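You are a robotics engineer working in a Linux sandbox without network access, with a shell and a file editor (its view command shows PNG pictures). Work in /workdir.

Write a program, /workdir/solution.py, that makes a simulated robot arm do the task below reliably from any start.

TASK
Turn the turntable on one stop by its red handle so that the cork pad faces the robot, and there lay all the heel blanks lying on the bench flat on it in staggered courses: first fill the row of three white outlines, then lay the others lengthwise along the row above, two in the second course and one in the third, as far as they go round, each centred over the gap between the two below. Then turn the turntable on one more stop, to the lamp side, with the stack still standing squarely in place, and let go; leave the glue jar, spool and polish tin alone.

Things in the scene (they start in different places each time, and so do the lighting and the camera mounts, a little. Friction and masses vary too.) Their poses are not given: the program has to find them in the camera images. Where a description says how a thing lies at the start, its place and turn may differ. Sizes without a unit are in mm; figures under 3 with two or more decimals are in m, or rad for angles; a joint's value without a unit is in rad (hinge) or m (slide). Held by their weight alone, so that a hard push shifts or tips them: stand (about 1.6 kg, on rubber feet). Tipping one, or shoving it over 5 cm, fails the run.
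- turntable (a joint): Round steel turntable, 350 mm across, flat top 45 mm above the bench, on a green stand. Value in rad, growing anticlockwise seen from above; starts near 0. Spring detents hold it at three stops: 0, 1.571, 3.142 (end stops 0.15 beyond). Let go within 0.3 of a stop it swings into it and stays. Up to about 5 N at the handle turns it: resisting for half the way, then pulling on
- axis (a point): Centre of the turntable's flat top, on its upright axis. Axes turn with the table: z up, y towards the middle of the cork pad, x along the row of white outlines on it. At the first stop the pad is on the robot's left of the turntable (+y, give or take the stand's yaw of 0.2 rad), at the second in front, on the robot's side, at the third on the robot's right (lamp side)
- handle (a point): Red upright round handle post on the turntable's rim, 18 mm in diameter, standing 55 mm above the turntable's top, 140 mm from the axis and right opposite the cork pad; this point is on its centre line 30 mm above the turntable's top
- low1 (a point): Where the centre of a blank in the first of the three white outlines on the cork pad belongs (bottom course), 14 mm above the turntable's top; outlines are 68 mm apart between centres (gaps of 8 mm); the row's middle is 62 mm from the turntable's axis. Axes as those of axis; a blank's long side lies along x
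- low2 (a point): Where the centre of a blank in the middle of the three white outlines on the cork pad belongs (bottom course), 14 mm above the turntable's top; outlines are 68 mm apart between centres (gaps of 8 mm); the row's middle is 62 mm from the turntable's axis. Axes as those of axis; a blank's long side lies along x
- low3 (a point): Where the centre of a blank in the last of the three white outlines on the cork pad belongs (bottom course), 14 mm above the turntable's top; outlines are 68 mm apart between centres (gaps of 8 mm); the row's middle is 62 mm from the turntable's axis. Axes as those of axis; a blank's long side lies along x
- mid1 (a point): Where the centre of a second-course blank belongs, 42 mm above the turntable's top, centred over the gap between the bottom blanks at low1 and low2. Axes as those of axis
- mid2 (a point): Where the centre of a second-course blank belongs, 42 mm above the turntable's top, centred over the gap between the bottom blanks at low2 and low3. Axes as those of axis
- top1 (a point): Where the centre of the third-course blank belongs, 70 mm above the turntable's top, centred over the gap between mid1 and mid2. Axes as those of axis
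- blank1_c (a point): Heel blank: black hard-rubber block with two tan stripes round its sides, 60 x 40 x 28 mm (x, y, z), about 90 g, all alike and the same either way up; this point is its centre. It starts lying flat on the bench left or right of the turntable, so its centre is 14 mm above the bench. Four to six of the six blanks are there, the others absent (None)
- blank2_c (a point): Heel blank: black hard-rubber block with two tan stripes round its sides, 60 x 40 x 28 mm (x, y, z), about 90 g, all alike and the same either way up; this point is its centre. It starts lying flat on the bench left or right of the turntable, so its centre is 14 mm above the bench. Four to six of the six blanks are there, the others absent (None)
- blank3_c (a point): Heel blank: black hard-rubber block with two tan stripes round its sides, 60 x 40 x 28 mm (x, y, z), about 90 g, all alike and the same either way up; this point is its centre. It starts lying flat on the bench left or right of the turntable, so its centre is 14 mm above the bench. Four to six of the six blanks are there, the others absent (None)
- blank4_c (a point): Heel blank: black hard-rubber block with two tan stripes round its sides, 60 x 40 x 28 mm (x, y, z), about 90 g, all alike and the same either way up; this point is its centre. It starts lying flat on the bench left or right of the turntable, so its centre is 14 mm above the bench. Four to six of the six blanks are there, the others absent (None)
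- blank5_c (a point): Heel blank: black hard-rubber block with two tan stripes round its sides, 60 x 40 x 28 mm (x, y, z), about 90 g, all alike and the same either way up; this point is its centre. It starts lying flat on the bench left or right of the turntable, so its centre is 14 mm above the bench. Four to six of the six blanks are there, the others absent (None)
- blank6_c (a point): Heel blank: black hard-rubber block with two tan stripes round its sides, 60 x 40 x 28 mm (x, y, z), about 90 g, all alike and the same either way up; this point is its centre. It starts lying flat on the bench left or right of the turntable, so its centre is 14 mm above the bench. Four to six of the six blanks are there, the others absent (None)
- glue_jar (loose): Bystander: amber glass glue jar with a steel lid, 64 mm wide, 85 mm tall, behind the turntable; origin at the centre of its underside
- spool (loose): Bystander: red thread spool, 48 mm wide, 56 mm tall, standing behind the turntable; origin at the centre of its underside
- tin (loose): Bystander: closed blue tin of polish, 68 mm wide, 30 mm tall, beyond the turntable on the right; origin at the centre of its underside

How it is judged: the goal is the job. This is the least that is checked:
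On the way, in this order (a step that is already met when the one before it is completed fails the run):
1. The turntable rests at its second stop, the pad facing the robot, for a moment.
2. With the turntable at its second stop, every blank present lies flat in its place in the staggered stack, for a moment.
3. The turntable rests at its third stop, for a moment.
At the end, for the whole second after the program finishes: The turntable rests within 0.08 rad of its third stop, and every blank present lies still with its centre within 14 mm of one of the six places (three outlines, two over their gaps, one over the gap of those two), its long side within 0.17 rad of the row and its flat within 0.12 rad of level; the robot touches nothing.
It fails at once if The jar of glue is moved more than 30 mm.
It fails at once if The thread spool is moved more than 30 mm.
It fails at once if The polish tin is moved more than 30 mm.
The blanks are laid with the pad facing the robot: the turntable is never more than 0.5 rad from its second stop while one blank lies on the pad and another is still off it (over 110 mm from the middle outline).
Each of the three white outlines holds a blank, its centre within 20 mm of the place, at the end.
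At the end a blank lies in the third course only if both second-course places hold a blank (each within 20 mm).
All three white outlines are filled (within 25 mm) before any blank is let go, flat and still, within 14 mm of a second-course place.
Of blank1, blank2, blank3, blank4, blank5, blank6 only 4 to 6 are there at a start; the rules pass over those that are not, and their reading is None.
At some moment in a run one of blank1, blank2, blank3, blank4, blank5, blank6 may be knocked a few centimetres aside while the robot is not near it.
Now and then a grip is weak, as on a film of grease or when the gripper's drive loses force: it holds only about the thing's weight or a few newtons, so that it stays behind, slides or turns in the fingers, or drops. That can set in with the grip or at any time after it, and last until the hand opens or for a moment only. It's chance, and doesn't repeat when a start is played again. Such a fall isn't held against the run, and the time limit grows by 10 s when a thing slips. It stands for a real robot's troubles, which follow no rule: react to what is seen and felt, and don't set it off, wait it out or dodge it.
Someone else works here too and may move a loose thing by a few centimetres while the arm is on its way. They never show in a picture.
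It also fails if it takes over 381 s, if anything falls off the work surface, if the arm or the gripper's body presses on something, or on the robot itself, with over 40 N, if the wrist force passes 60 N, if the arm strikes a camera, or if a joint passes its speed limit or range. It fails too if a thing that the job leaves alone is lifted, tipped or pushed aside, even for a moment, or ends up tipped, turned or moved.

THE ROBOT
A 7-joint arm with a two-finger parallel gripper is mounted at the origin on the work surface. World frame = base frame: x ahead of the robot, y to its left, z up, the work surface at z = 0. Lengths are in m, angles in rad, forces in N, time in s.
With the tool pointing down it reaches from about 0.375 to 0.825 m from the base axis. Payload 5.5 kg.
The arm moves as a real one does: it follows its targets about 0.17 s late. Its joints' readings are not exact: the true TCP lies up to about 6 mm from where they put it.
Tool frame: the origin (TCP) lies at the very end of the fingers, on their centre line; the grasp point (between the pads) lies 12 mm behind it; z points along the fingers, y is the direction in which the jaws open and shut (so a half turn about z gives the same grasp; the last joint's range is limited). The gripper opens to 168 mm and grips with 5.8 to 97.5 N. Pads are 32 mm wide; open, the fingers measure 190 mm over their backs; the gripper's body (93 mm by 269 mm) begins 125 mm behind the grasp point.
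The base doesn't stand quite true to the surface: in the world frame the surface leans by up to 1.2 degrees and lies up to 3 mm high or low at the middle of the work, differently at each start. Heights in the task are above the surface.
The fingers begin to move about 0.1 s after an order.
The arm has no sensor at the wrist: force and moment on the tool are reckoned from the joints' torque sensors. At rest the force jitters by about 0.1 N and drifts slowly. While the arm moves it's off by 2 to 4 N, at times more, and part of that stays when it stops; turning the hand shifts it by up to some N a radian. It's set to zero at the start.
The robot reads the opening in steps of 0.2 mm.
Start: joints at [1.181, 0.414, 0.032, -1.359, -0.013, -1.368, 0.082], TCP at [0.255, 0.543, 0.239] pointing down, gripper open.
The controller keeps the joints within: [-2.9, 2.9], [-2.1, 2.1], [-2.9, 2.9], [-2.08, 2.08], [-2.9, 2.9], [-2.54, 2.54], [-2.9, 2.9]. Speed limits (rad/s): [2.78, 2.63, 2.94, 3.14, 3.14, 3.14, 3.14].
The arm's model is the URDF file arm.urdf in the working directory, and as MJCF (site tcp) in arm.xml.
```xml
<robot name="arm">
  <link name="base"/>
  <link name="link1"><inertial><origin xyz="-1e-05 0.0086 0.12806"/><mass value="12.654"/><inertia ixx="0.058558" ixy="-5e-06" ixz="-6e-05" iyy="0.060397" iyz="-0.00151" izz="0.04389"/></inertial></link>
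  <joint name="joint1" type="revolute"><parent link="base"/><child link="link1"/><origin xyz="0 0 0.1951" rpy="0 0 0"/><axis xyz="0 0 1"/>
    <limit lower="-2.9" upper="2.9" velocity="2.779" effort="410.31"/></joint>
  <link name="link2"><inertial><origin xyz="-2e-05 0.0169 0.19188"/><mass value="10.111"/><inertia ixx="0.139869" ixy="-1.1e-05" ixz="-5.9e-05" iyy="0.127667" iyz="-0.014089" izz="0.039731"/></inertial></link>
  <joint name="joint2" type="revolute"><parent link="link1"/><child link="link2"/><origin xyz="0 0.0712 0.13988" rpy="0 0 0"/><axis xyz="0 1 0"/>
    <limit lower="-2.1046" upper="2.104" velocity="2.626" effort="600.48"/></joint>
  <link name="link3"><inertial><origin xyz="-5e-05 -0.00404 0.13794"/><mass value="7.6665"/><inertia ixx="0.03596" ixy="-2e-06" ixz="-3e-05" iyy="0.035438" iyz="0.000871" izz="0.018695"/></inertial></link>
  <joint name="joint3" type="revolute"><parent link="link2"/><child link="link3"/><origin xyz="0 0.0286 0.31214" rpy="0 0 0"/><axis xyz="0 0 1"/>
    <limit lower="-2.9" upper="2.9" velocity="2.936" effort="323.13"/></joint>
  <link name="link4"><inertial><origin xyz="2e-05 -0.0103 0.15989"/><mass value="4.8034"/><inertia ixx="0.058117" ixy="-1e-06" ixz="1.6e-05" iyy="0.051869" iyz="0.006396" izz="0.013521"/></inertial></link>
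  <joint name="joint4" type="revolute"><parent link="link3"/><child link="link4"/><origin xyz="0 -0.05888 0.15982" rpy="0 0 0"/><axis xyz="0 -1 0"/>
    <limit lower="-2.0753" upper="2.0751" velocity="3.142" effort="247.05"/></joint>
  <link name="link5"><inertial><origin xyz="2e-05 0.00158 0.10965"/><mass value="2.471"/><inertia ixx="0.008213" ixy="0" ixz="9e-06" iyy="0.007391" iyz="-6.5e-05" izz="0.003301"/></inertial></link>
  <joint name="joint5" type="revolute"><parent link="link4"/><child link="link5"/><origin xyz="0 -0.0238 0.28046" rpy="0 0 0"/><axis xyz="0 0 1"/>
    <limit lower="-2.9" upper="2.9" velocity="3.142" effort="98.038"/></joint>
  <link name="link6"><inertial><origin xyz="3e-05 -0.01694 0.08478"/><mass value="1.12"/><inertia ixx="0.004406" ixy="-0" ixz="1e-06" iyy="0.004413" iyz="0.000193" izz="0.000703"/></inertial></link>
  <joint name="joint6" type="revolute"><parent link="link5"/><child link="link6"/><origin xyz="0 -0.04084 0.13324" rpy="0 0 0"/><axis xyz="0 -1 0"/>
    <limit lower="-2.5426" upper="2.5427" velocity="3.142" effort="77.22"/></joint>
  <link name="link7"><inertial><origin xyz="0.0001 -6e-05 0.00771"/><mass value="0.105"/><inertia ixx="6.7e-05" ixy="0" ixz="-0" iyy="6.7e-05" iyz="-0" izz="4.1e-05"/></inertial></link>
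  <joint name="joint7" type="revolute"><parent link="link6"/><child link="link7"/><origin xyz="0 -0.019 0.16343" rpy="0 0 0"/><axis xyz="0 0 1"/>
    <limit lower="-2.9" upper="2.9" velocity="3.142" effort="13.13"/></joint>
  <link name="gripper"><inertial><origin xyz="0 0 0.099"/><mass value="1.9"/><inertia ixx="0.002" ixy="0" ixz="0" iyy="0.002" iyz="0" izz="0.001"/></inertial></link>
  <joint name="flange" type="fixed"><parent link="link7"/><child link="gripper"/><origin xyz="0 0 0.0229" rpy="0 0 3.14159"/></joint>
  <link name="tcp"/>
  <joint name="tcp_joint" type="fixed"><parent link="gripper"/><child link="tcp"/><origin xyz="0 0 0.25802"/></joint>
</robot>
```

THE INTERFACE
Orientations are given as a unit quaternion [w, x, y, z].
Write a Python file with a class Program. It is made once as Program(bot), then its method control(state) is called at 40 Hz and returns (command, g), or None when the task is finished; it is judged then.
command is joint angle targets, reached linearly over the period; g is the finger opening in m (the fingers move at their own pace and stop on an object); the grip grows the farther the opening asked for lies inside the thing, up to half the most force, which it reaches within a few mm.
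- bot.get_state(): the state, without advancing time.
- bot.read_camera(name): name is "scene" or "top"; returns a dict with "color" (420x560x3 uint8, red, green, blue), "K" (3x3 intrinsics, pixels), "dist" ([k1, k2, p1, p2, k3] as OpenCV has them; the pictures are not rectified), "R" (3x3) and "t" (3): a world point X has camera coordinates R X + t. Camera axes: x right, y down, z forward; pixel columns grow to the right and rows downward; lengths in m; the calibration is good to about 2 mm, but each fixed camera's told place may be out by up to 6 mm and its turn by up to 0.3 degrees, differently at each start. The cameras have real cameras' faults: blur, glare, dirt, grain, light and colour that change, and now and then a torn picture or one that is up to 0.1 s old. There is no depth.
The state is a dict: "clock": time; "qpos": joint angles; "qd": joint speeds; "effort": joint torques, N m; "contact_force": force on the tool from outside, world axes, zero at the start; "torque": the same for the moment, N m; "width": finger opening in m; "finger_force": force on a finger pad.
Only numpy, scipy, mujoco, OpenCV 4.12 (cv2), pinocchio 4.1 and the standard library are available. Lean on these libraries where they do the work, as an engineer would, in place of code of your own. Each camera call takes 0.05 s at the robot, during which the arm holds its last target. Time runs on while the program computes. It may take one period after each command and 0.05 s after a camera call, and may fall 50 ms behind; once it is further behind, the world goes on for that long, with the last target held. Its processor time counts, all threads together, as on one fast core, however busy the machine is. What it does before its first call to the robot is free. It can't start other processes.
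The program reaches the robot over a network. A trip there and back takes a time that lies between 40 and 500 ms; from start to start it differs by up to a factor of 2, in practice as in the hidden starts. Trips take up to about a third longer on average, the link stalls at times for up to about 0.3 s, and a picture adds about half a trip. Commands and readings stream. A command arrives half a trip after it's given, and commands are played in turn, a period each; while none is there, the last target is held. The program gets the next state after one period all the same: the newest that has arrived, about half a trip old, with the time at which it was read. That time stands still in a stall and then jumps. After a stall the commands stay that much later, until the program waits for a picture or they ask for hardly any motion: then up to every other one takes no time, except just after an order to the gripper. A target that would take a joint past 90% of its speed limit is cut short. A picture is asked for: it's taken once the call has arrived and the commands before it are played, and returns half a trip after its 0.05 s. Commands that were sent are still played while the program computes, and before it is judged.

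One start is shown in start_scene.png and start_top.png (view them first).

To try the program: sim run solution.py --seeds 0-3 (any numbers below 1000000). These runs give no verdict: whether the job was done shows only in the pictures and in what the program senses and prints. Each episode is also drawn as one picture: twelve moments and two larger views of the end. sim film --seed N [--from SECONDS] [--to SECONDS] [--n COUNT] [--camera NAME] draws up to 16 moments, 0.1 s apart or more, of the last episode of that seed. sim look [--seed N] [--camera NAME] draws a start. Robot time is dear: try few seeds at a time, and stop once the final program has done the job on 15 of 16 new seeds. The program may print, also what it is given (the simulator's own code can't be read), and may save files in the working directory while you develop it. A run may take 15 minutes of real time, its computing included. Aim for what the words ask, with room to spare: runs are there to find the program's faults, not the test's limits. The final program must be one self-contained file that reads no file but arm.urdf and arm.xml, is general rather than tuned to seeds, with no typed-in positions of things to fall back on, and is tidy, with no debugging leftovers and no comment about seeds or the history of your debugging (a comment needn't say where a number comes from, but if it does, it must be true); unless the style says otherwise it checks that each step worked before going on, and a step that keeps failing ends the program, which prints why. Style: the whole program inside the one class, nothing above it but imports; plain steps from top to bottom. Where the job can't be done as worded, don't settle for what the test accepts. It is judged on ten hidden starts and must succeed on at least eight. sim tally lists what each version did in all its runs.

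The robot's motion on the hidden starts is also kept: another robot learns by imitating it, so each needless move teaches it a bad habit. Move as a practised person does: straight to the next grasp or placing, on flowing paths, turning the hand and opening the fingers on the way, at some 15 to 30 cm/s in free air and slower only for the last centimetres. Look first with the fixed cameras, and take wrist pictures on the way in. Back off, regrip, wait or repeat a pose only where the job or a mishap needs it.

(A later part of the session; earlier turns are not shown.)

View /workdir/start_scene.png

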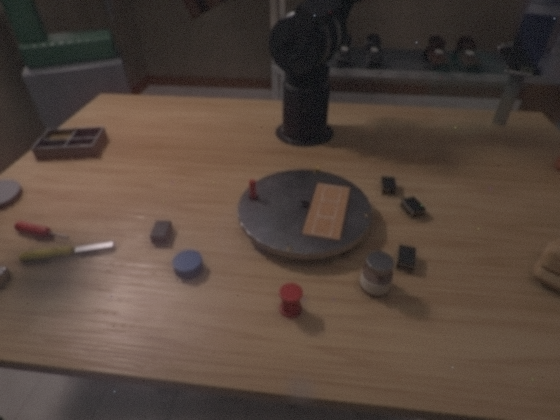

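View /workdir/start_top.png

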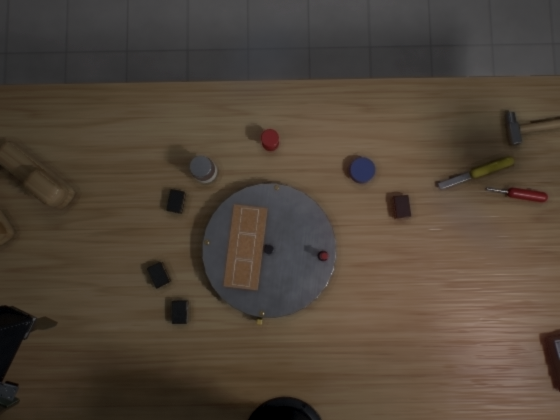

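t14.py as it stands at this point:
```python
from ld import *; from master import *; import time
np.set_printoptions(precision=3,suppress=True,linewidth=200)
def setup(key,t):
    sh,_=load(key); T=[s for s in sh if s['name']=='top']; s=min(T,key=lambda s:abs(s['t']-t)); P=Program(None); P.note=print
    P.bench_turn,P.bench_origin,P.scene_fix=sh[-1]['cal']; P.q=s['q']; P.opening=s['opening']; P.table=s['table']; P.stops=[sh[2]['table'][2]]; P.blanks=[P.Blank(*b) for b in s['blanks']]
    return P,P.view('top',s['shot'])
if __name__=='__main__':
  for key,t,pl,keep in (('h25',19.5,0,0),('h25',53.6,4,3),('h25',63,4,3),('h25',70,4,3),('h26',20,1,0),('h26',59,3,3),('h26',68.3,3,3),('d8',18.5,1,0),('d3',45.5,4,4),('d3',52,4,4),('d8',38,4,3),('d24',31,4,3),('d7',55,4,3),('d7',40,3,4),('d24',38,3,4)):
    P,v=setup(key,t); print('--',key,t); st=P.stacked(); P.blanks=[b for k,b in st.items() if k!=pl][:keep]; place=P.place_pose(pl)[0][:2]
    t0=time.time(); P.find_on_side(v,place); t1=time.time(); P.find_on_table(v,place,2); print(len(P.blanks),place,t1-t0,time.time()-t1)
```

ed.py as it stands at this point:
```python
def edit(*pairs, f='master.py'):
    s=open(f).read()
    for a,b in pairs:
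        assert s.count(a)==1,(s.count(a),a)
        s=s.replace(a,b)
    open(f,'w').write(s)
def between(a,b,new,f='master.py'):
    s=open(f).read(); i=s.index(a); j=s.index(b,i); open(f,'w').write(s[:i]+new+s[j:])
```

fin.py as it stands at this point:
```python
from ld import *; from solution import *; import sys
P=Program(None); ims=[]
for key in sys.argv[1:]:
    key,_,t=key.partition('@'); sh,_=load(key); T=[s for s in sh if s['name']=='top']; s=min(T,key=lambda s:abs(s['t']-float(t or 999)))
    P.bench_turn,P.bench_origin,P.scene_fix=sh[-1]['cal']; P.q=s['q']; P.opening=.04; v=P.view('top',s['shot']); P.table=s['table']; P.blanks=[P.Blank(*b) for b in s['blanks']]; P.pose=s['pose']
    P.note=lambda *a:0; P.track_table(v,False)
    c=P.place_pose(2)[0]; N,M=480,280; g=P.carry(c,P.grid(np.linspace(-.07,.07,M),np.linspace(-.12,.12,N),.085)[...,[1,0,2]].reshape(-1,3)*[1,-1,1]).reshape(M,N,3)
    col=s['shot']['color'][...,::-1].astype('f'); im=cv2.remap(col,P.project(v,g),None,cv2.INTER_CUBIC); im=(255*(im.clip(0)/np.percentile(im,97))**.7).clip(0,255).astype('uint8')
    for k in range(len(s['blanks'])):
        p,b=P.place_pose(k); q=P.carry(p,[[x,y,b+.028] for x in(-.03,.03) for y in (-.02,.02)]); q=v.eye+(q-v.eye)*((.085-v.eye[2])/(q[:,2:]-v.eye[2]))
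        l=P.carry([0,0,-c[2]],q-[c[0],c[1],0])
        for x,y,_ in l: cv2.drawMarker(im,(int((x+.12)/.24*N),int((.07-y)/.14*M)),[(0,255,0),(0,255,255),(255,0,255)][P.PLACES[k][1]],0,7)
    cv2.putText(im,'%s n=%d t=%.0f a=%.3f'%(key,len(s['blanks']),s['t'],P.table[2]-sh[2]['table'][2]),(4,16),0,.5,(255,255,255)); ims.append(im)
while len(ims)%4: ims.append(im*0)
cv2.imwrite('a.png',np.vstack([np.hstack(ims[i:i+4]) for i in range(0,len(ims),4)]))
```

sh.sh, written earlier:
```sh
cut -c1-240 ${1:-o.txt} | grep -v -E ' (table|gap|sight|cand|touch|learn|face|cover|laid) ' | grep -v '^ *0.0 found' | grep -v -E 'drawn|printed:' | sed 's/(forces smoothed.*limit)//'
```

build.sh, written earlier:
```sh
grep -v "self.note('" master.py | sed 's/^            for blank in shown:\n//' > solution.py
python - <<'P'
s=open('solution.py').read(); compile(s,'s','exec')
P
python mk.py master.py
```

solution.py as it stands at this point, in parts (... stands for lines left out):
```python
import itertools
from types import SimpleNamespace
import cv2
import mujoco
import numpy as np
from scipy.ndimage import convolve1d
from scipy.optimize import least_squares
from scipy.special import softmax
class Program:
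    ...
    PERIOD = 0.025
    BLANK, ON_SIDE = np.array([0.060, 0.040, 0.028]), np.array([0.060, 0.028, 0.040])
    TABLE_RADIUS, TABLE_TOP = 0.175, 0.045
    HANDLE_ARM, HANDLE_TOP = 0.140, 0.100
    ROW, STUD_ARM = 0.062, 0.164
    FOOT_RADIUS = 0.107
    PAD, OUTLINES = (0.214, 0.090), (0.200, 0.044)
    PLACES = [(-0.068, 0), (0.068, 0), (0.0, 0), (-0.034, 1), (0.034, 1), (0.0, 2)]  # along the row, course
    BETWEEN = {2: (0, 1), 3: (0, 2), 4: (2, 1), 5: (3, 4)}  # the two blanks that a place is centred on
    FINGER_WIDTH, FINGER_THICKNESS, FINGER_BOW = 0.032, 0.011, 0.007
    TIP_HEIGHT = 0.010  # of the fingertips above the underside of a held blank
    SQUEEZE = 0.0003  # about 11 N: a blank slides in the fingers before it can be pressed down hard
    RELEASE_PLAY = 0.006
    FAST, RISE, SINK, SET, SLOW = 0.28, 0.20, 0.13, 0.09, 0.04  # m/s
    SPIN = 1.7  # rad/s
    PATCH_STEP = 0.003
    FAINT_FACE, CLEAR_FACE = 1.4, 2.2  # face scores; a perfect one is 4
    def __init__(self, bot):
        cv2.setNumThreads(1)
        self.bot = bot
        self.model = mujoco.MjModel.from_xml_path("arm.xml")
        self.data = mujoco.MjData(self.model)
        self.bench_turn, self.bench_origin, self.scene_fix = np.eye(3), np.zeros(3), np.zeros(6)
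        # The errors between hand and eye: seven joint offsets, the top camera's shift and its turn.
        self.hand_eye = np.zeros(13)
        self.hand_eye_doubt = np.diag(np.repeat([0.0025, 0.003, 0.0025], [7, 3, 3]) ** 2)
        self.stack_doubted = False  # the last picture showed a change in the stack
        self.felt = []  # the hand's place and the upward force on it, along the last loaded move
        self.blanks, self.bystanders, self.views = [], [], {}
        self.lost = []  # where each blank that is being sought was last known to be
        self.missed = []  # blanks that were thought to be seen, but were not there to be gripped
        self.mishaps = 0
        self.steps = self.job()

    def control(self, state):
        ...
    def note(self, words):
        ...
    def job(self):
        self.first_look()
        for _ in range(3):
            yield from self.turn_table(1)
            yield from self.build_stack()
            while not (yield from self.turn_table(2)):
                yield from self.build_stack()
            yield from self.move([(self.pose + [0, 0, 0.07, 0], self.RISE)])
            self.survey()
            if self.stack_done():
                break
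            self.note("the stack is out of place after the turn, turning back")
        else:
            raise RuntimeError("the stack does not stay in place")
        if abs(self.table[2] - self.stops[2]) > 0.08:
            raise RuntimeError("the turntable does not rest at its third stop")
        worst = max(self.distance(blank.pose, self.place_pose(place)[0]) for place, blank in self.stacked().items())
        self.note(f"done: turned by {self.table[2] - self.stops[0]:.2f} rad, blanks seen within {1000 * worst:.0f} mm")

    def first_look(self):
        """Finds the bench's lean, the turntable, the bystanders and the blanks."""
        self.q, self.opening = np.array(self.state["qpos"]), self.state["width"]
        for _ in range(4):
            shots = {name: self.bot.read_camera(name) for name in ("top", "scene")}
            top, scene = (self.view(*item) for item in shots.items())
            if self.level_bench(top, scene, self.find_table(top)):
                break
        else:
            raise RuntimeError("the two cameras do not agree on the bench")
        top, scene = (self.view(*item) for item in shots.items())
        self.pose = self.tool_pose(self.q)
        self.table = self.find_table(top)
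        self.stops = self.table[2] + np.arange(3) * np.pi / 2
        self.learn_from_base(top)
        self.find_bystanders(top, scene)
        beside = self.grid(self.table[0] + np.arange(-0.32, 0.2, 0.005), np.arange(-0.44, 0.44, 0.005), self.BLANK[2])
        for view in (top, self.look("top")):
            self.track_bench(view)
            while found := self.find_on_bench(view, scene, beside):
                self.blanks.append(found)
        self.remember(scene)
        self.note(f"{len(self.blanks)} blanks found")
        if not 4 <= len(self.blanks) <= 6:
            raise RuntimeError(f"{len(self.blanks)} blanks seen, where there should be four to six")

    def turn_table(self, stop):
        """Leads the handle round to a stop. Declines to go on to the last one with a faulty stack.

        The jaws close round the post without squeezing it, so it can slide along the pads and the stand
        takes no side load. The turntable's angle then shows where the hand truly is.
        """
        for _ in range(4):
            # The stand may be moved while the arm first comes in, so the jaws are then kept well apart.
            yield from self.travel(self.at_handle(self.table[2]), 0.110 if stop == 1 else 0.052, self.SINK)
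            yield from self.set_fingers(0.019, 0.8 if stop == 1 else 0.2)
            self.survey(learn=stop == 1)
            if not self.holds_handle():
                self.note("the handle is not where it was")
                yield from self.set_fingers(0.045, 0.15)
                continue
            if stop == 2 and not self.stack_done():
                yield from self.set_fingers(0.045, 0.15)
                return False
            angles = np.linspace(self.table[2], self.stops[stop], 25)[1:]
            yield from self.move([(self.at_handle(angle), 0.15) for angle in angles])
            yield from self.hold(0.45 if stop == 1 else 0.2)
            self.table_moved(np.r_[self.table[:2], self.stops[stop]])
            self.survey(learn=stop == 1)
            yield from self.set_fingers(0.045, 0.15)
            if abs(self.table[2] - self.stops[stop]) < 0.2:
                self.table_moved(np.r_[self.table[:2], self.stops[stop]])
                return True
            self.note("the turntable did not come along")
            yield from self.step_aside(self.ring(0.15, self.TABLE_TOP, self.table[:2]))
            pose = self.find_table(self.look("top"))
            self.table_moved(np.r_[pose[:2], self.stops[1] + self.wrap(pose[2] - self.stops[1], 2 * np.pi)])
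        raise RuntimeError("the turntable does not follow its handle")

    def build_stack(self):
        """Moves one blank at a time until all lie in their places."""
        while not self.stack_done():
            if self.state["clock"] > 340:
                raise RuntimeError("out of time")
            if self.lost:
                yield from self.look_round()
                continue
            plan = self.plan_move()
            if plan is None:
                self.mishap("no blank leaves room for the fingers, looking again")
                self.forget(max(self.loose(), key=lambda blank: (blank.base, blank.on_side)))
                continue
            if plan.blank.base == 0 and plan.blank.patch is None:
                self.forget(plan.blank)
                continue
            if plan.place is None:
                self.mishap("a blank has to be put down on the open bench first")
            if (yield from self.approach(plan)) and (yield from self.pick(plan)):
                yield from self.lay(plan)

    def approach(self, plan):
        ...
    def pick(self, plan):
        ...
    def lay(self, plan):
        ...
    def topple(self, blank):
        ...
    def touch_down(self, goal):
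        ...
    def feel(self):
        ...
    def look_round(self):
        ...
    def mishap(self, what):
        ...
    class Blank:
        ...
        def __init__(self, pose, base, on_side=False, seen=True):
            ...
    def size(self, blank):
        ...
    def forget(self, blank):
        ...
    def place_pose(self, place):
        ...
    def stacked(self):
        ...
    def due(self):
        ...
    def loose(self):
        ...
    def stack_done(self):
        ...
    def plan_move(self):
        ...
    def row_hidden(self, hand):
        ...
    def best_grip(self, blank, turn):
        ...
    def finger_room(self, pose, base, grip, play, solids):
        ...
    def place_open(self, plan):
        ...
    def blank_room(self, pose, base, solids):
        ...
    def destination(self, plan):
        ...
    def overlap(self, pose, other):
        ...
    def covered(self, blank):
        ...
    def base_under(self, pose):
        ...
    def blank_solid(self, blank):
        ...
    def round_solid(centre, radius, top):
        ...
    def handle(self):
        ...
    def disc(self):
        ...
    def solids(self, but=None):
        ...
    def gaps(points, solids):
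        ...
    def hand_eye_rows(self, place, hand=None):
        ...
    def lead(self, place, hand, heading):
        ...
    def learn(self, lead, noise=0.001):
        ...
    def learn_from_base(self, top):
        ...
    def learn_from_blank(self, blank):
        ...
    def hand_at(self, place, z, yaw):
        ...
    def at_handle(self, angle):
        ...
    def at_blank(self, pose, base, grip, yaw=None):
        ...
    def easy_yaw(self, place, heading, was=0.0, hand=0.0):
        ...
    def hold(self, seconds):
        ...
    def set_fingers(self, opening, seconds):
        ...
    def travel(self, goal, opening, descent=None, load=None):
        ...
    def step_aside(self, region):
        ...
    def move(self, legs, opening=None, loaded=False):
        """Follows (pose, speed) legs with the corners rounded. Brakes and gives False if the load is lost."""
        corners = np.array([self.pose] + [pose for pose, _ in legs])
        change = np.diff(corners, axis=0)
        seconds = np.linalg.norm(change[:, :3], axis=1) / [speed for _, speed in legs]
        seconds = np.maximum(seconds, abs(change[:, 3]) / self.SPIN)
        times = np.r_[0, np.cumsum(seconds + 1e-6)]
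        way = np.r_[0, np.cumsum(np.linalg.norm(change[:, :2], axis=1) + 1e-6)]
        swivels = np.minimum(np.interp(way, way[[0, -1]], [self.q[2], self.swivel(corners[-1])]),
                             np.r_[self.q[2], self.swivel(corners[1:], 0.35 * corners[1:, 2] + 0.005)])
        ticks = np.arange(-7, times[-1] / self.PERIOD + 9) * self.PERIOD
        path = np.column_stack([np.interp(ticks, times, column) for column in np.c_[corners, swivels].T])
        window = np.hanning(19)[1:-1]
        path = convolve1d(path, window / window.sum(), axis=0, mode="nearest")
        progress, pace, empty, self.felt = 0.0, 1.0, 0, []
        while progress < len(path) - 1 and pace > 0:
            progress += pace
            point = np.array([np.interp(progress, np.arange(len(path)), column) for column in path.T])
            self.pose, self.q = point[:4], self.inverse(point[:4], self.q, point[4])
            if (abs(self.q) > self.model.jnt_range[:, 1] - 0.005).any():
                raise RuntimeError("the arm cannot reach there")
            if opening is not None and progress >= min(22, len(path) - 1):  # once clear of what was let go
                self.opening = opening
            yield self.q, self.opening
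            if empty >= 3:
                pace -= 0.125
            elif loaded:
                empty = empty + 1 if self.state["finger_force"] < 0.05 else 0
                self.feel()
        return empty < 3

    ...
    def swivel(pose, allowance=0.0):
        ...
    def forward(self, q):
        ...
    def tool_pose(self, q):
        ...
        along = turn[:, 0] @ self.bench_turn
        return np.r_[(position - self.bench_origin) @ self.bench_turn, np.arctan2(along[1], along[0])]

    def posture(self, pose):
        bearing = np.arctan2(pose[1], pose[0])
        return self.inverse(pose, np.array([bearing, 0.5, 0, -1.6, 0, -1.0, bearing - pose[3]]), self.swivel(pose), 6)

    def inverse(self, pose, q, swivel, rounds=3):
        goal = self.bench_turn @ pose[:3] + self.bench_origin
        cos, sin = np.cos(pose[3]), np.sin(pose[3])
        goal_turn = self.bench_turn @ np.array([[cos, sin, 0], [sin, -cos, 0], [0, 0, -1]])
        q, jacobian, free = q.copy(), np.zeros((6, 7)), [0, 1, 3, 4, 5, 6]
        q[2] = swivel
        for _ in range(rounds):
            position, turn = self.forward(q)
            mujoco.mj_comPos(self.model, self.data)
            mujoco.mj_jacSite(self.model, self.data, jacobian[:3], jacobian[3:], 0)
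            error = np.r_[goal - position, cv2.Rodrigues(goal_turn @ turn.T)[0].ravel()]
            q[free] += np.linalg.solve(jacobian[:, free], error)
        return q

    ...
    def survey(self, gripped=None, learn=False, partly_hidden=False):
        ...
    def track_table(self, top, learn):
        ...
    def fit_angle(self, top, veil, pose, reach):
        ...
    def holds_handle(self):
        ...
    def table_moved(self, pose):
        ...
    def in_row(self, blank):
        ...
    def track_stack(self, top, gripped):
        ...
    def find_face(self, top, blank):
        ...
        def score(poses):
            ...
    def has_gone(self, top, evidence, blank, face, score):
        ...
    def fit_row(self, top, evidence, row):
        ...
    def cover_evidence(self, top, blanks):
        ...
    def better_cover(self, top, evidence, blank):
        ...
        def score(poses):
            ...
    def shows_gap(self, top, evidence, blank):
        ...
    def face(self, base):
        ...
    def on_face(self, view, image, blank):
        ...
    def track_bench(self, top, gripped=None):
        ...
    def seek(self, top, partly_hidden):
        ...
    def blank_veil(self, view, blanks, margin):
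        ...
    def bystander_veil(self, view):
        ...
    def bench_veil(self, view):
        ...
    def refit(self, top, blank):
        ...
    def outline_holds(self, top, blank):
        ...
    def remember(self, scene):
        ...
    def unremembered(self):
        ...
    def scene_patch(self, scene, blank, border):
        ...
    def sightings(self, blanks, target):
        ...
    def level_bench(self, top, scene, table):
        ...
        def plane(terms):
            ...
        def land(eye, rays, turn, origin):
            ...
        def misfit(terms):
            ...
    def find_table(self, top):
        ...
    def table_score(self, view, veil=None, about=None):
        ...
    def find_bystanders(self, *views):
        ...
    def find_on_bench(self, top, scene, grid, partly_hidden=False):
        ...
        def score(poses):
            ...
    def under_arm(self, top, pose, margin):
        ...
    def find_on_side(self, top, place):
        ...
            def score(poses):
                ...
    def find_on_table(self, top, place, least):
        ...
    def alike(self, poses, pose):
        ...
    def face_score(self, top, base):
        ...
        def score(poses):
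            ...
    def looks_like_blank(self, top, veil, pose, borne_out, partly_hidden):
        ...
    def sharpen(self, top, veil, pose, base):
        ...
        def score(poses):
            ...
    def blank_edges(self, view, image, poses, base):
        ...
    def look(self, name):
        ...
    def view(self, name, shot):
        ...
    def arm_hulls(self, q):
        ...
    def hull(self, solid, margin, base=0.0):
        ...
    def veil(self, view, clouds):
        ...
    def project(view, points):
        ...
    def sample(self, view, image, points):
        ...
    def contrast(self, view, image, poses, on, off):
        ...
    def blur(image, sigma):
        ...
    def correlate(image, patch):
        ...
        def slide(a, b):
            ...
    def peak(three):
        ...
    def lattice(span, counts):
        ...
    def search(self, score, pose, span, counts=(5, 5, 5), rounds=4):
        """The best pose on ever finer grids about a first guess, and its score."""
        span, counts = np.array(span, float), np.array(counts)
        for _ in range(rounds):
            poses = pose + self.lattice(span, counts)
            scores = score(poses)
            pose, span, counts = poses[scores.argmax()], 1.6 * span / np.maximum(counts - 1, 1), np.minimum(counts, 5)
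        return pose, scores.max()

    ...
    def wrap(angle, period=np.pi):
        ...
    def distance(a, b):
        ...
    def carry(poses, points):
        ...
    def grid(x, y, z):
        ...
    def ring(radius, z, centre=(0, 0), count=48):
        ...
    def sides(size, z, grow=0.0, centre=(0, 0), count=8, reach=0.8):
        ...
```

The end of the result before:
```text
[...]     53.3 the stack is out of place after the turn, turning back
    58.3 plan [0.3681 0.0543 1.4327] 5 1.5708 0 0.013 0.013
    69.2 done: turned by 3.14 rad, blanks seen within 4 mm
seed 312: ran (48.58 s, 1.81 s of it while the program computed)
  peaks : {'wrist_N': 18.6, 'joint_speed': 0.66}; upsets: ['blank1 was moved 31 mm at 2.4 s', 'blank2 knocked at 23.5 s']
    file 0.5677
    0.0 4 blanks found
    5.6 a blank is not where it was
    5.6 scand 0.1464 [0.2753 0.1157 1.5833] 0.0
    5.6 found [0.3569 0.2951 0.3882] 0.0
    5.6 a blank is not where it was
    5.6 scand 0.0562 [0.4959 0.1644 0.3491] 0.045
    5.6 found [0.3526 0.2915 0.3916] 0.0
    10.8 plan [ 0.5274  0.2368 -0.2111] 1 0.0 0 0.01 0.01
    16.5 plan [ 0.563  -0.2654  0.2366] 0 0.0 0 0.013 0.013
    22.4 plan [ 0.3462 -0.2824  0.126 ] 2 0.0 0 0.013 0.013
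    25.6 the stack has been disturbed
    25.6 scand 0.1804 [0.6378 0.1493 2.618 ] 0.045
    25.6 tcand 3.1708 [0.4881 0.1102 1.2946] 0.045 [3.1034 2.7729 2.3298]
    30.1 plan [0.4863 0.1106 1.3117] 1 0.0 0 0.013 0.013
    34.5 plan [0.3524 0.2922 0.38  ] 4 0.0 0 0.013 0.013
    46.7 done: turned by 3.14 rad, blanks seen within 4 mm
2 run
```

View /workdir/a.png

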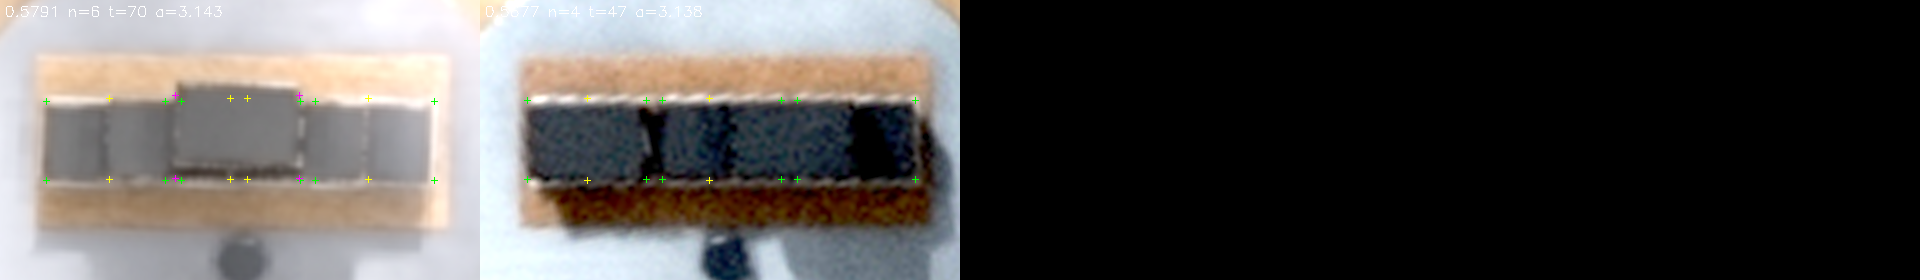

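```bash
cd /workdir && cat > t28.py <<'E'
from t14 import *
P,v=setup('y309',43); R=pickle.load(open('master.res','rb')); P.opening=.019
for sw in (0,-.5,-.7,-.9,-1.1,-1.3,.5,.7,.9,1.1,1.3):
    V=[];Q=[]
    for r in R:
        t=r[3]+[0,0,np.pi/2]; post=P.carry(t,[[0,-.14,0]])[0]; pose=np.r_[post[:2],.067,t[2]-np.pi/2]; b=np.arctan2(pose[1],pose[0]); q=np.array([b,.5,0,-1.6,0,-1,b-pose[3]])
        for s in np.linspace(0,sw,6): q=P.inverse(pose,q,s,4)
        veil=P.veil(v,P.arm_hulls(q)); Q.append(q)
        V.append([np.isfinite(P.sample(v,veil,P.carry(t[None],P.sides(P.BLANK,.11,.005,(a,.062))))).all() for a in (-.068,-.034,0,.034,.068)])
    print(sw,np.mean(V,0),np.mean(Q,0),np.abs(Q).max(0))
E
python t28.py
```

```text
0 [0.444 0.167 0.    0.    0.   ] [ 0.046  0.711  0.    -1.309  0.016 -1.119  0.063] [0.16  0.834 0.    1.474 0.017 1.225 0.301]
-0.5 [1.    1.    0.736 0.333 0.042] [ 0.292  0.881 -0.5   -1.162  0.425 -1.194 -0.182] [0.397 0.998 0.5   1.328 0.447 1.299 0.368]
-0.7 [1.    1.    1.    0.722 0.347] [ 0.358  0.972 -0.7   -1.114  0.611 -1.248 -0.277] [0.468 1.078 0.7   1.279 0.636 1.347 0.475]
-0.9 [1.    1.    1.    1.    0.639] [ 0.404  1.072 -0.9   -1.075  0.805 -1.318 -0.367] [0.52  1.163 0.9   1.238 0.832 1.406 0.579]
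-1.1 [1.    1.    1.    1.    0.917] [ 0.429  1.178 -1.1   -1.045  1.003 -1.403 -0.448] [0.551 1.249 1.1   1.207 1.03  1.474 0.673]
-1.3 [1. 1. 1. 1. 1.] [ 0.434  1.286 -1.3   -1.027  1.201 -1.501 -0.516] [0.559 1.334 1.3   1.187 1.228 1.55  0.755]
0.5 [0. 0. 0. 0. 0.] [-0.274  0.633  0.5   -1.467 -0.305 -1.117  0.299] [0.391 0.754 0.5   1.626 0.342 1.222 0.54 ]
0.7 [0. 0. 0. 0. 0.] [-0.409  0.631  0.7   -1.526 -0.416 -1.136  0.393] [0.534 0.753 0.7   1.682 0.469 1.243 0.634]
0.9 [0.    0.    0.    0.    0.083] [-0.54   0.649  0.9   -1.58  -0.525 -1.168  0.489] [0.673 0.772 0.9   1.734 0.593 1.281 0.73 ]
1.1 [0.    0.    0.    0.083 0.5  ] [-0.663  0.692  1.1   -1.627 -0.636 -1.221  0.588] [0.805 0.818 1.1   1.78  0.718 1.339 0.83 ]
1.3 [0.    0.    0.069 0.472 0.847] [-0.771  0.768  1.3   -1.667 -0.755 -1.301  0.689] [0.922 0.894 1.3   1.818 0.849 1.425 0.933]
```

```bash
cd /workdir && python - <<'E'
from ed import *
between("        seconds = np.linalg.norm(change[:, :3]","        ticks = np.arange",'''        way = np.r_[0, np.cumsum(np.linalg.norm(change[:, :2], axis=1) + 1e-6)]
        swivels = np.minimum(np.interp(way, way[[0, -1]], [self.q[2], min(self.elbow, self.swivel(corners[-1]))]),
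                             np.r_[self.q[2], self.swivel(corners[1:], 0.35 * corners[1:, 2] + 0.005)])
        seconds = np.linalg.norm(change[:, :3], axis=1) / [speed for _, speed in legs]
        seconds = np.max([seconds, abs(change[:, 3]) / self.SPIN, abs(np.diff(swivels)) / self.SPIN], 0)
        times = np.r_[0, np.cumsum(seconds + 1e-6)]
''')
edit(("""        return self.inverse(pose, np.array([bearing, 0.5, 0, -1.6, 0, -1.0, bearing - pose[3]]), self.swivel(pose), 6)
""","""        guess = np.array([bearing, 0.5, 0, -1.6, 0, -1.0, bearing - pose[3]])
        return self.inverse(pose, guess, min(self.elbow, self.swivel(pose)), 6)
"""),
("        self.mishaps = 0\n","        self.mishaps = 0\n        self.elbow = 0.0  # the least that joint 3 is to swing the elbow out by\n"),
("""        for _ in range(4):
            # The stand""","""        if stop == 2:
            self.elbow = -1.0  # so that the forearm does not hide the stack from the top camera
        for _ in range(4):
            # The stand"""),
("""        while not self.stack_done():
            if self.state""","""        self.elbow = 0.0
        while not self.stack_done():
            if self.state"""))
E
sh build.sh; awk 'length>120{print NR": "$0}' solution.py; python - <<'E'
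from master import *
P=Program(None); P.elbow=-1; w=0
for x in (.48,.54,.61):
  for y in (-.08,0,.08):
    for a in (-.2,.2):
      for k in np.linspace(0,np.pi/2,5):
        p=np.r_[x+.14*np.cos(a+k),y+.14*np.sin(a+k),.067,a+k]; q=P.posture(p); w=max(w,abs(P.tool_pose(q)-p).max()); assert (abs(q)<P.model.jnt_range[:,1]-.05).all(),(p,q)
print(w)
E
sim run dev.py --seeds 309,3 > o.txt; sh sh.sh;  python fin.py 0.5791@48.5 0.5791 0.5659@43 0.5659
```

View /workdir/a.png

```text
seed 309: ran (62.82 s, 1.76 s of it while the program computed)
  peaks : {'wrist_N': 28.78, 'joint_speed': 0.67}; upsets: ['blank2 knocked at 47.8 s']
    file 0.5791
    0.0 6 blanks found
    8.5 plan [ 0.6468 -0.2642 -0.0009] 0 0.0 0 0.013 0.013
    14.4 plan [0.4983 0.2925 0.4616] 1 0.0 0 0.013 0.013
    20.5 plan [ 0.5953  0.2694 -0.016 ] 2 0.0 0 0.013 0.013
    26.6 plan [0.3644 0.3333 0.237 ] 4 0.0 0 0.013 0.013
    32.6 plan [ 0.4902 -0.3032  0.235 ] 3 0.0 0 0.013 0.013
    39.3 plan [ 0.3627 -0.3132  0.3674] 5 0.0 0 0.013 0.013
    48.5 the stack has been disturbed
    48.5 scand 0.0526 [0.3018 0.0245 2.0032] 0.0
    48.5 tcand 2.8449 [0.3633 0.0583 1.4757] 0.045 [2.7321 2.4534 2.3433]
    50.3 plan [0.3637 0.0588 1.4703] 5 1.5708 0 0.013 0.013
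    61.2 done: turned by 3.15 rad, blanks seen within 3 mm
seed 3: ran (48.42 s, 0.83 s of it while the program computed)
  peaks : {'wrist_N': 29.27, 'joint_speed': 0.76}; upsets: ['blank1 was moved 25 mm at 1.9 s', 'blank6 knocked at 36.9 s']
    file 0.5659
    0.0 5 blanks found
    5.6 a blank is not where it was
    5.6 scand 0.1693 [0.4806 0.1004 0.0125] 0.045
    5.6 found [0.3269 0.2751 0.2817] 0.0
    9.7 plan [ 0.552  -0.3428 -0.4785] 0 0.0 0 0.013 0.013
    15.9 plan [ 0.5638  0.2747 -0.4017] 1 0.0 0 0.013 0.013
    21.7 plan [0.3272 0.2757 0.2617] 2 0.0 0 0.013 0.013
    27.9 plan [ 0.5142 -0.2598  0.0128] 3 0.0 0 0.013 0.013
    33.8 plan [ 0.4171 -0.3294 -0.1008] 4 0.0 0 0.013 0.013
    46.8 done: turned by 3.15 rad, blanks seen within 5 mm
2 run
Traceback (most recent call last):
  File "<stdin>", line 7, in <module>
AssertionError: (array([0.55820425, 0.03612104, 0.067     , 0.97809725]), array([-48.27045292,  27.48972908,  -1.        ,   7.87165222,
       -44.60797983,  16.07683891,  26.83674895]))
```

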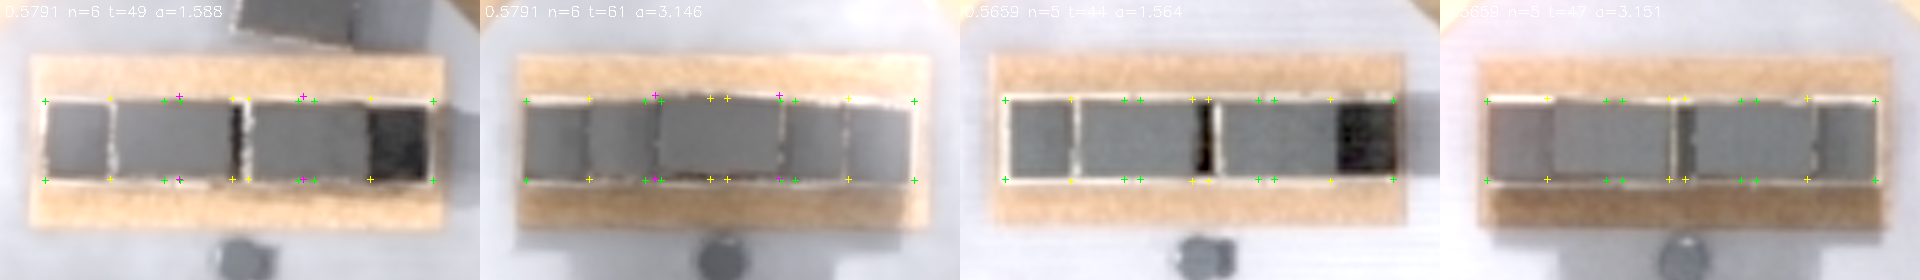

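```bash
cd /workdir && python - <<'E'
from ed import *
edit(("""        guess = np.array([bearing, 0.5, 0, -1.6, 0, -1.0, bearing - pose[3]])
        return self.inverse(pose, guess, min(self.elbow, self.swivel(pose)), 6)
""","""        q = np.array([bearing, 0.5, 0, -1.6, 0, -1.0, bearing - pose[3]])
        for swivel in np.linspace(0, min(self.elbow, self.swivel(pose)), 4):
            q = self.inverse(pose, q, swivel)
        return q
"""),("def inverse(self, pose, q, swivel, rounds=3):","def inverse(self, pose, q, swivel):"),("""        for _ in range(rounds):
            position, turn""","""        for _ in range(3):
            position, turn"""))
E
sh build.sh; python - <<'E'
from master import *
P=Program(None); P.elbow=-1; w=0; Q=[]
for x in (.46,.54,.62):
  for y in (-.09,0,.09):
    for a in (-.2,.2):
      for k in np.linspace(0,np.pi/2,9):
        for z in (.067,.14):
          p=np.r_[x+.14*np.cos(a+k),y+.14*np.sin(a+k),z,a+k]; q=P.posture(p); w=max(w,abs(P.tool_pose(q)-p).max()); Q.append(q)
print(w,np.abs(Q).max(0).round(2))
P.elbow=0; w=0;Q=[]
for r in np.arange(.37,.8,.02):
  for b in np.arange(-1.2,1.3,.3):
    for d in (-2.1,-1,0,1,2.1):
      for z in (.01,.12):
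        p=np.r_[r*np.cos(b),r*np.sin(b),z,b+d]; q=P.posture(p); e=P.tool_pose(q)-p; e[3]=P.wrap(e[3]); w=max(w,abs(e).max()); Q.append(q)
print(w,np.abs(Q).max(0).round(2))
E
sim run solution.py --seeds 400-407 > f4.txt; sh sh.sh f4.txt
```

```text
4.754249697036528e-06 [1.19 1.24 1.   1.79 0.93 1.58 2.21]
5.332365363486247e-06 [2.02 1.   0.81 2.02 0.66 1.44 2.58]
seed 400: ran (53.43 s, 0.59 s of it while the program computed)
  peaks : {'wrist_N': 19.69, 'joint_speed': 0.61}
    0.0 s: 6 blanks found
    51.8 s: done: turned by 3.15 rad, blanks seen within 6 mm
seed 401: ran (49.76 s, 0.68 s of it while the program computed)
  peaks : {'wrist_N': 21.68, 'joint_speed': 0.75}; upsets: ['blank1 was moved 19 mm at 2.4 s']
    0.0 s: 5 blanks found
    5.7 s: a blank is not where it was
    48.2 s: done: turned by 3.14 rad, blanks seen within 4 mm
seed 402: ran (88.56 s, 6.9 s of it while the program computed)
  peaks : {'wrist_N': 21.77, 'joint_speed': 0.8}; upsets: ['blank1 was moved 20 mm at 4.1 s']
    0.0 s: 6 blanks found
    5.8 s: a blank is not where it was
    56.0 s: the stack has been disturbed
    58.8 s: the stack is out of place after the turn, turning back
    70.5 s: the stack has been disturbed
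    79.0 s: the stack has been disturbed
    79.0 s: no blank leaves room for the fingers, looking again
    Stopped: the arm cannot reach there
seed 403: ran (44.22 s, 0.59 s of it while the program computed)
  peaks : {'wrist_N': 18.3, 'joint_speed': 0.71}; upsets: ['blank1 was moved 28 mm at 1.9 s', 'blank1 knocked at 8.3 s']
    0.0 s: 4 blanks found
    5.5 s: a blank is not where it was
    9.1 s: a blank is not where it was
    42.6 s: done: turned by 3.14 rad, blanks seen within 6 mm
seed 404: ran (45.03 s, 0.51 s of it while the program computed)
  peaks : {'wrist_N': 30.91, 'joint_speed': 0.69}; upsets: ['blank1 was moved 27 mm at 10.6 s']
    0.0 s: 4 blanks found
    15.0 s: a blank is not where it was
    43.3 s: done: turned by 3.14 rad, blanks seen within 6 mm
seed 405: ran (48.38 s, 0.41 s of it while the program computed)
  peaks : {'wrist_N': 19.85, 'joint_speed': 0.67}
    0.0 s: 5 blanks found
    46.8 s: done: turned by 3.14 rad, blanks seen within 4 mm
seed 406: ran (63.89 s, 0.74 s of it while the program computed)
  peaks : {'wrist_N': 17.35, 'joint_speed': 0.72}; upsets: ['blank6 knocked at 24.7 s']
    0.0 s: 6 blanks found
    27.8 s: a blank is not where it was
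    33.9 s: a blank slipped from the fingers
    62.2 s: done: turned by 3.13 rad, blanks seen within 4 mm
seed 407: ran (82.83 s, 1.19 s of it while the program computed)
  peaks : {'wrist_N': 20.39, 'joint_speed': 0.71}; upsets: ['blank4 knocked at 47.5 s']
    0.0 s: 5 blanks found
    47.7 s: the stack has been disturbed
    47.7 s: the stack is out of place after the turn, turning back
    54.0 s: a blank has to be put down on the open bench first
    60.8 s: a blank has to be put down on the open bench first
    81.3 s: done: turned by 3.14 rad, blanks seen within 6 mm
8 run
```

```bash
cd /workdir && sim run dev.py --seeds 402,404 > o.txt; sed -n '/seed 402: /,/seed 404: /p' o.txt | cut -c1-160 | awk '!($1+0>0 && $1<30) && !($1=="0.0")' | grep -v -E ' (table|touch|learn|laid) ' | head -60;  sed -n '/seed 404: /,$p' o.txt | cut -c1-200 | awk '$1+0<17' | grep -v -E '^ *0.0 cand'; K=($(grep file o.txt | awk '{print $2}')); cp data/r${K[0]}.pkl data/ry402.pkl; cp data/r${K[1]}.pkl data/ry404.pkl; python fin.py y402@31 y402@38 y402@44 y402@51 y402@53.5 y402@56 y402@58.5 y402
```

View /workdir/a.png

```text
seed 402: ran (111.6 s, 10.57 s of it while the program computed)
  peaks (forces smoothed over 0.04 s; joint_speed as a share of its limit): {'wrist_N': 21.13, 'joint_speed': 0.68}; upsets: ['blank1 was moved 20 mm at 4.2 s']
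  printed:
    file 0.5749
    30.5 plan [ 0.4655  0.3243 -0.1802] 4 0.0 0 0.013 0.013
    32.6 sight True [ 0.7581 -1.0029  0.    ] 0.9859 0.9859
    34.1 face 0.045 2.0876 [  0.4838  -0.8976 -43.0224]
    34.1 face 0.045 2.4348 [ 1.1195 -1.0518  0.6685]
    34.1 face 0.045 2.1592 [-1.5426  4.8495 56.1687]
    36.8 plan [ 0.4598 -0.3228 -0.1762] 3 0.0 0 0.013 0.013
    39.3 sight True [ 0.991 -0.264  0.   ] 0.9833 0.9833
    40.8 face 0.045 2.4895 [-3.3146 -1.3916 34.4445]
    40.8 face 0.073 1.6632 [ -1.9081   1.703  -35.8986]
    44.0 plan [ 0.6613 -0.4369  1.8594] None 0.0 0 0.013 0.013
    44.0 a blank has to be put down on the open bench first
    46.9 sight True [0.258  0.6553 0.    ] 0.996 0.996
    49.6 the fingers did not close on a blank
    51.8 scand 0.592 [ 0.6424 -0.4521  1.9083] 0.0
    51.8 cand [ 0.569  -0.2753 -0.0692] [1.0423 1.7613 1.8007 1.6065] 0.4388 0.9526 0.1731 True
    51.8 found [ 0.569  -0.2753 -0.0692] 0.0
    51.8 face 0.073 2.3699 [ -2.366    1.5474 -22.9589]
    51.8 face 0.073 1.9261 [ -1.5323  -1.998  -22.7699]
    51.8 plan [ 0.5691 -0.2753 -0.0724] 5 0.0 0 0.013 0.013
    54.6 sight True [-0.0797  0.1037  0.    ] 0.9887 0.9887
    56.1 face 0.073 2.4381 [ -0.4123  -1.19   -28.9996]
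    56.1 gap 0.073 0.0 0.0
    61.8 face 0.101 1.5021 [-1.8059  1.3855 30.0823]
    61.8 cover 124.9871 0.045 [  3.   3. -24.]
    64.4 face 0.101 0.4175 [-6.4373  2.4461 13.9749]
    64.4 face 0.101 0.8692 [-6.1903  2.0649  7.2129]
    64.4 the stack has been disturbed
    64.4 scand 0.1241 [ 0.6458 -0.1792  1.0587] 0.0
    64.4 tcand 1.5745 [ 0.4595 -0.0311  0.0491] 0.101 [1.4627 0.9318 0.4592]
    67.3 scand 0.0934 [ 0.5705 -0.1373  0.2591] 0.0
    67.3 tcand 1.2326 [ 0.4635 -0.0313  2.9545] 0.101 [ 0.7142 -0.0322 -0.0472]
    67.3 the stack is out of place after the turn, turning back
    70.5 scand 0.1137 [ 0.5226 -0.1365  0.    ] 0.045
    70.5 tcand 0.9237 [ 0.4473 -0.0271  0.3152] 0.073 [0.566  0.2366 0.1455]
    74.2 scand 0.1303 [ 0.5687 -0.1311  0.2645] 0.045
    74.2 tcand 1.2937 [ 0.4583 -0.0195  1.5719] 0.101 [0.8984 0.845  0.7661]
    77.2 scand 0.2438 [ 0.5645 -0.1314  0.2185] 0.045
    77.2 tcand 2.3358 [ 0.4591 -0.0244  1.5417] 0.101 [2.2779 1.3383 1.1557]
    77.2 face 0.073 1.9991 [ -2.7575 -31.1776  36.9582]
    77.2 face 0.101 2.4237 [  0.2727  -7.9086 -38.7242]
    77.2 gap 0.073 0.0233 0.0
    77.2 plan [ 0.4594 -0.0325  1.5052] 5 0.0 0 0.013 0.013
    83.0 the fingers did not close on a blank
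    84.6 scand 0.1241 [ 0.5659 -0.131   0.2645] 0.045
    84.6 tcand 0.9268 [0.4624 0.0078 1.4908] 0.101 [ 0.8845  0.2689 -0.1061]
    86.7 scand 0.1454 [ 0.5649 -0.1315  0.253 ] 0.045
    86.7 tcand 0.5196 [ 0.459 -0.036  1.729] 0.073 [0.3992 0.2047 0.1998]
    86.7 scand 0.1899 [ 0.569  -0.1307  0.2645] 0.045
    86.7 cand [0.3559 0.0715 0.3802] [0.2519 0.664 ] 0.0146 0.4397 0.2442 False
    86.7 cand [0.3401 0.0331 0.5813] [-0.1439  0.0601  0.22  ] -0.0082 0.0666 0.188 False
    86.7 tcand 1.0428 [ 0.4589 -0.0402  1.4908] 0.073 [0.8708 0.2053 0.1442]
    86.7 face 0.073 1.3605 [ 2.3624 27.0438  9.8816]
    86.7 face 0.073 2.2462 [ -2.7836 -27.0083  69.1115]
    86.7 face 0.073 2.2735 [ 1.0393  5.5536 10.4866]
    86.7 face 0.073 0.9827 [1.3221 0.6591 9.3171]
    86.7 face 0.073 2.3873 [ -3.9093 -27.3826  84.4035]
seed 404: ran (45.48 s, 1.11 s of it while the program computed)
  peaks (forces smoothed over 0.04 s; joint_speed as a share of its limit): {'wrist_N': 34.36, 'joint_speed': 0.7}; upsets: ['blank1 was moved 27 mm at 10.9 s']
  printed:
    file 0.5957
    0.0 learn -3.744 5.3279
    0.0 found [ 0.4779  0.2891 -0.008 ] 0.0
    0.0 found [ 0.3582 -0.2661 -0.0772] 0.0
    0.0 found [ 0.6201 -0.2734  0.2047] 0.0
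    0.0 found [ 0.4871 -0.3512 -0.4309] 0.0
    0.0 4 blanks found
    6.0 table [-0.32  -0.192 -3.08 ]
    6.0 learn 0.4634 4.9275
    8.6 table [  0.88     0.928  -35.7333]
    8.6 learn 4.9071 3.915
    9.2 plan [ 0.6201 -0.2732  0.2047] 0 0.0 0 0.013 0.013
    11.0 sight True [ 0.5465 -0.1451  0.    ] 0.9785 0.9785
    15.2 touch 0.0 1.1524 1.1524
    15.3 a blank is not where it was
    15.3 scand 0.0673 [ 0.6456 -0.4438  1.8623] 0.0
    15.3 cand [ 0.5062 -0.3701 -0.4414] [0.3582 0.7975 0.9743 0.4117] 0.2236 0.2202 0.1053 True
    15.3 found [ 0.5062 -0.3701 -0.4414] 0.0
    15.3 plan [ 0.4777  0.289  -0.0288] 1 0.0 0 0.013 0.013
seed 402 drawn, picture: /workdir/pics/film_133_402.png
seed 404 drawn, picture: /workdir/pics/film_133_404.png
2 run
```

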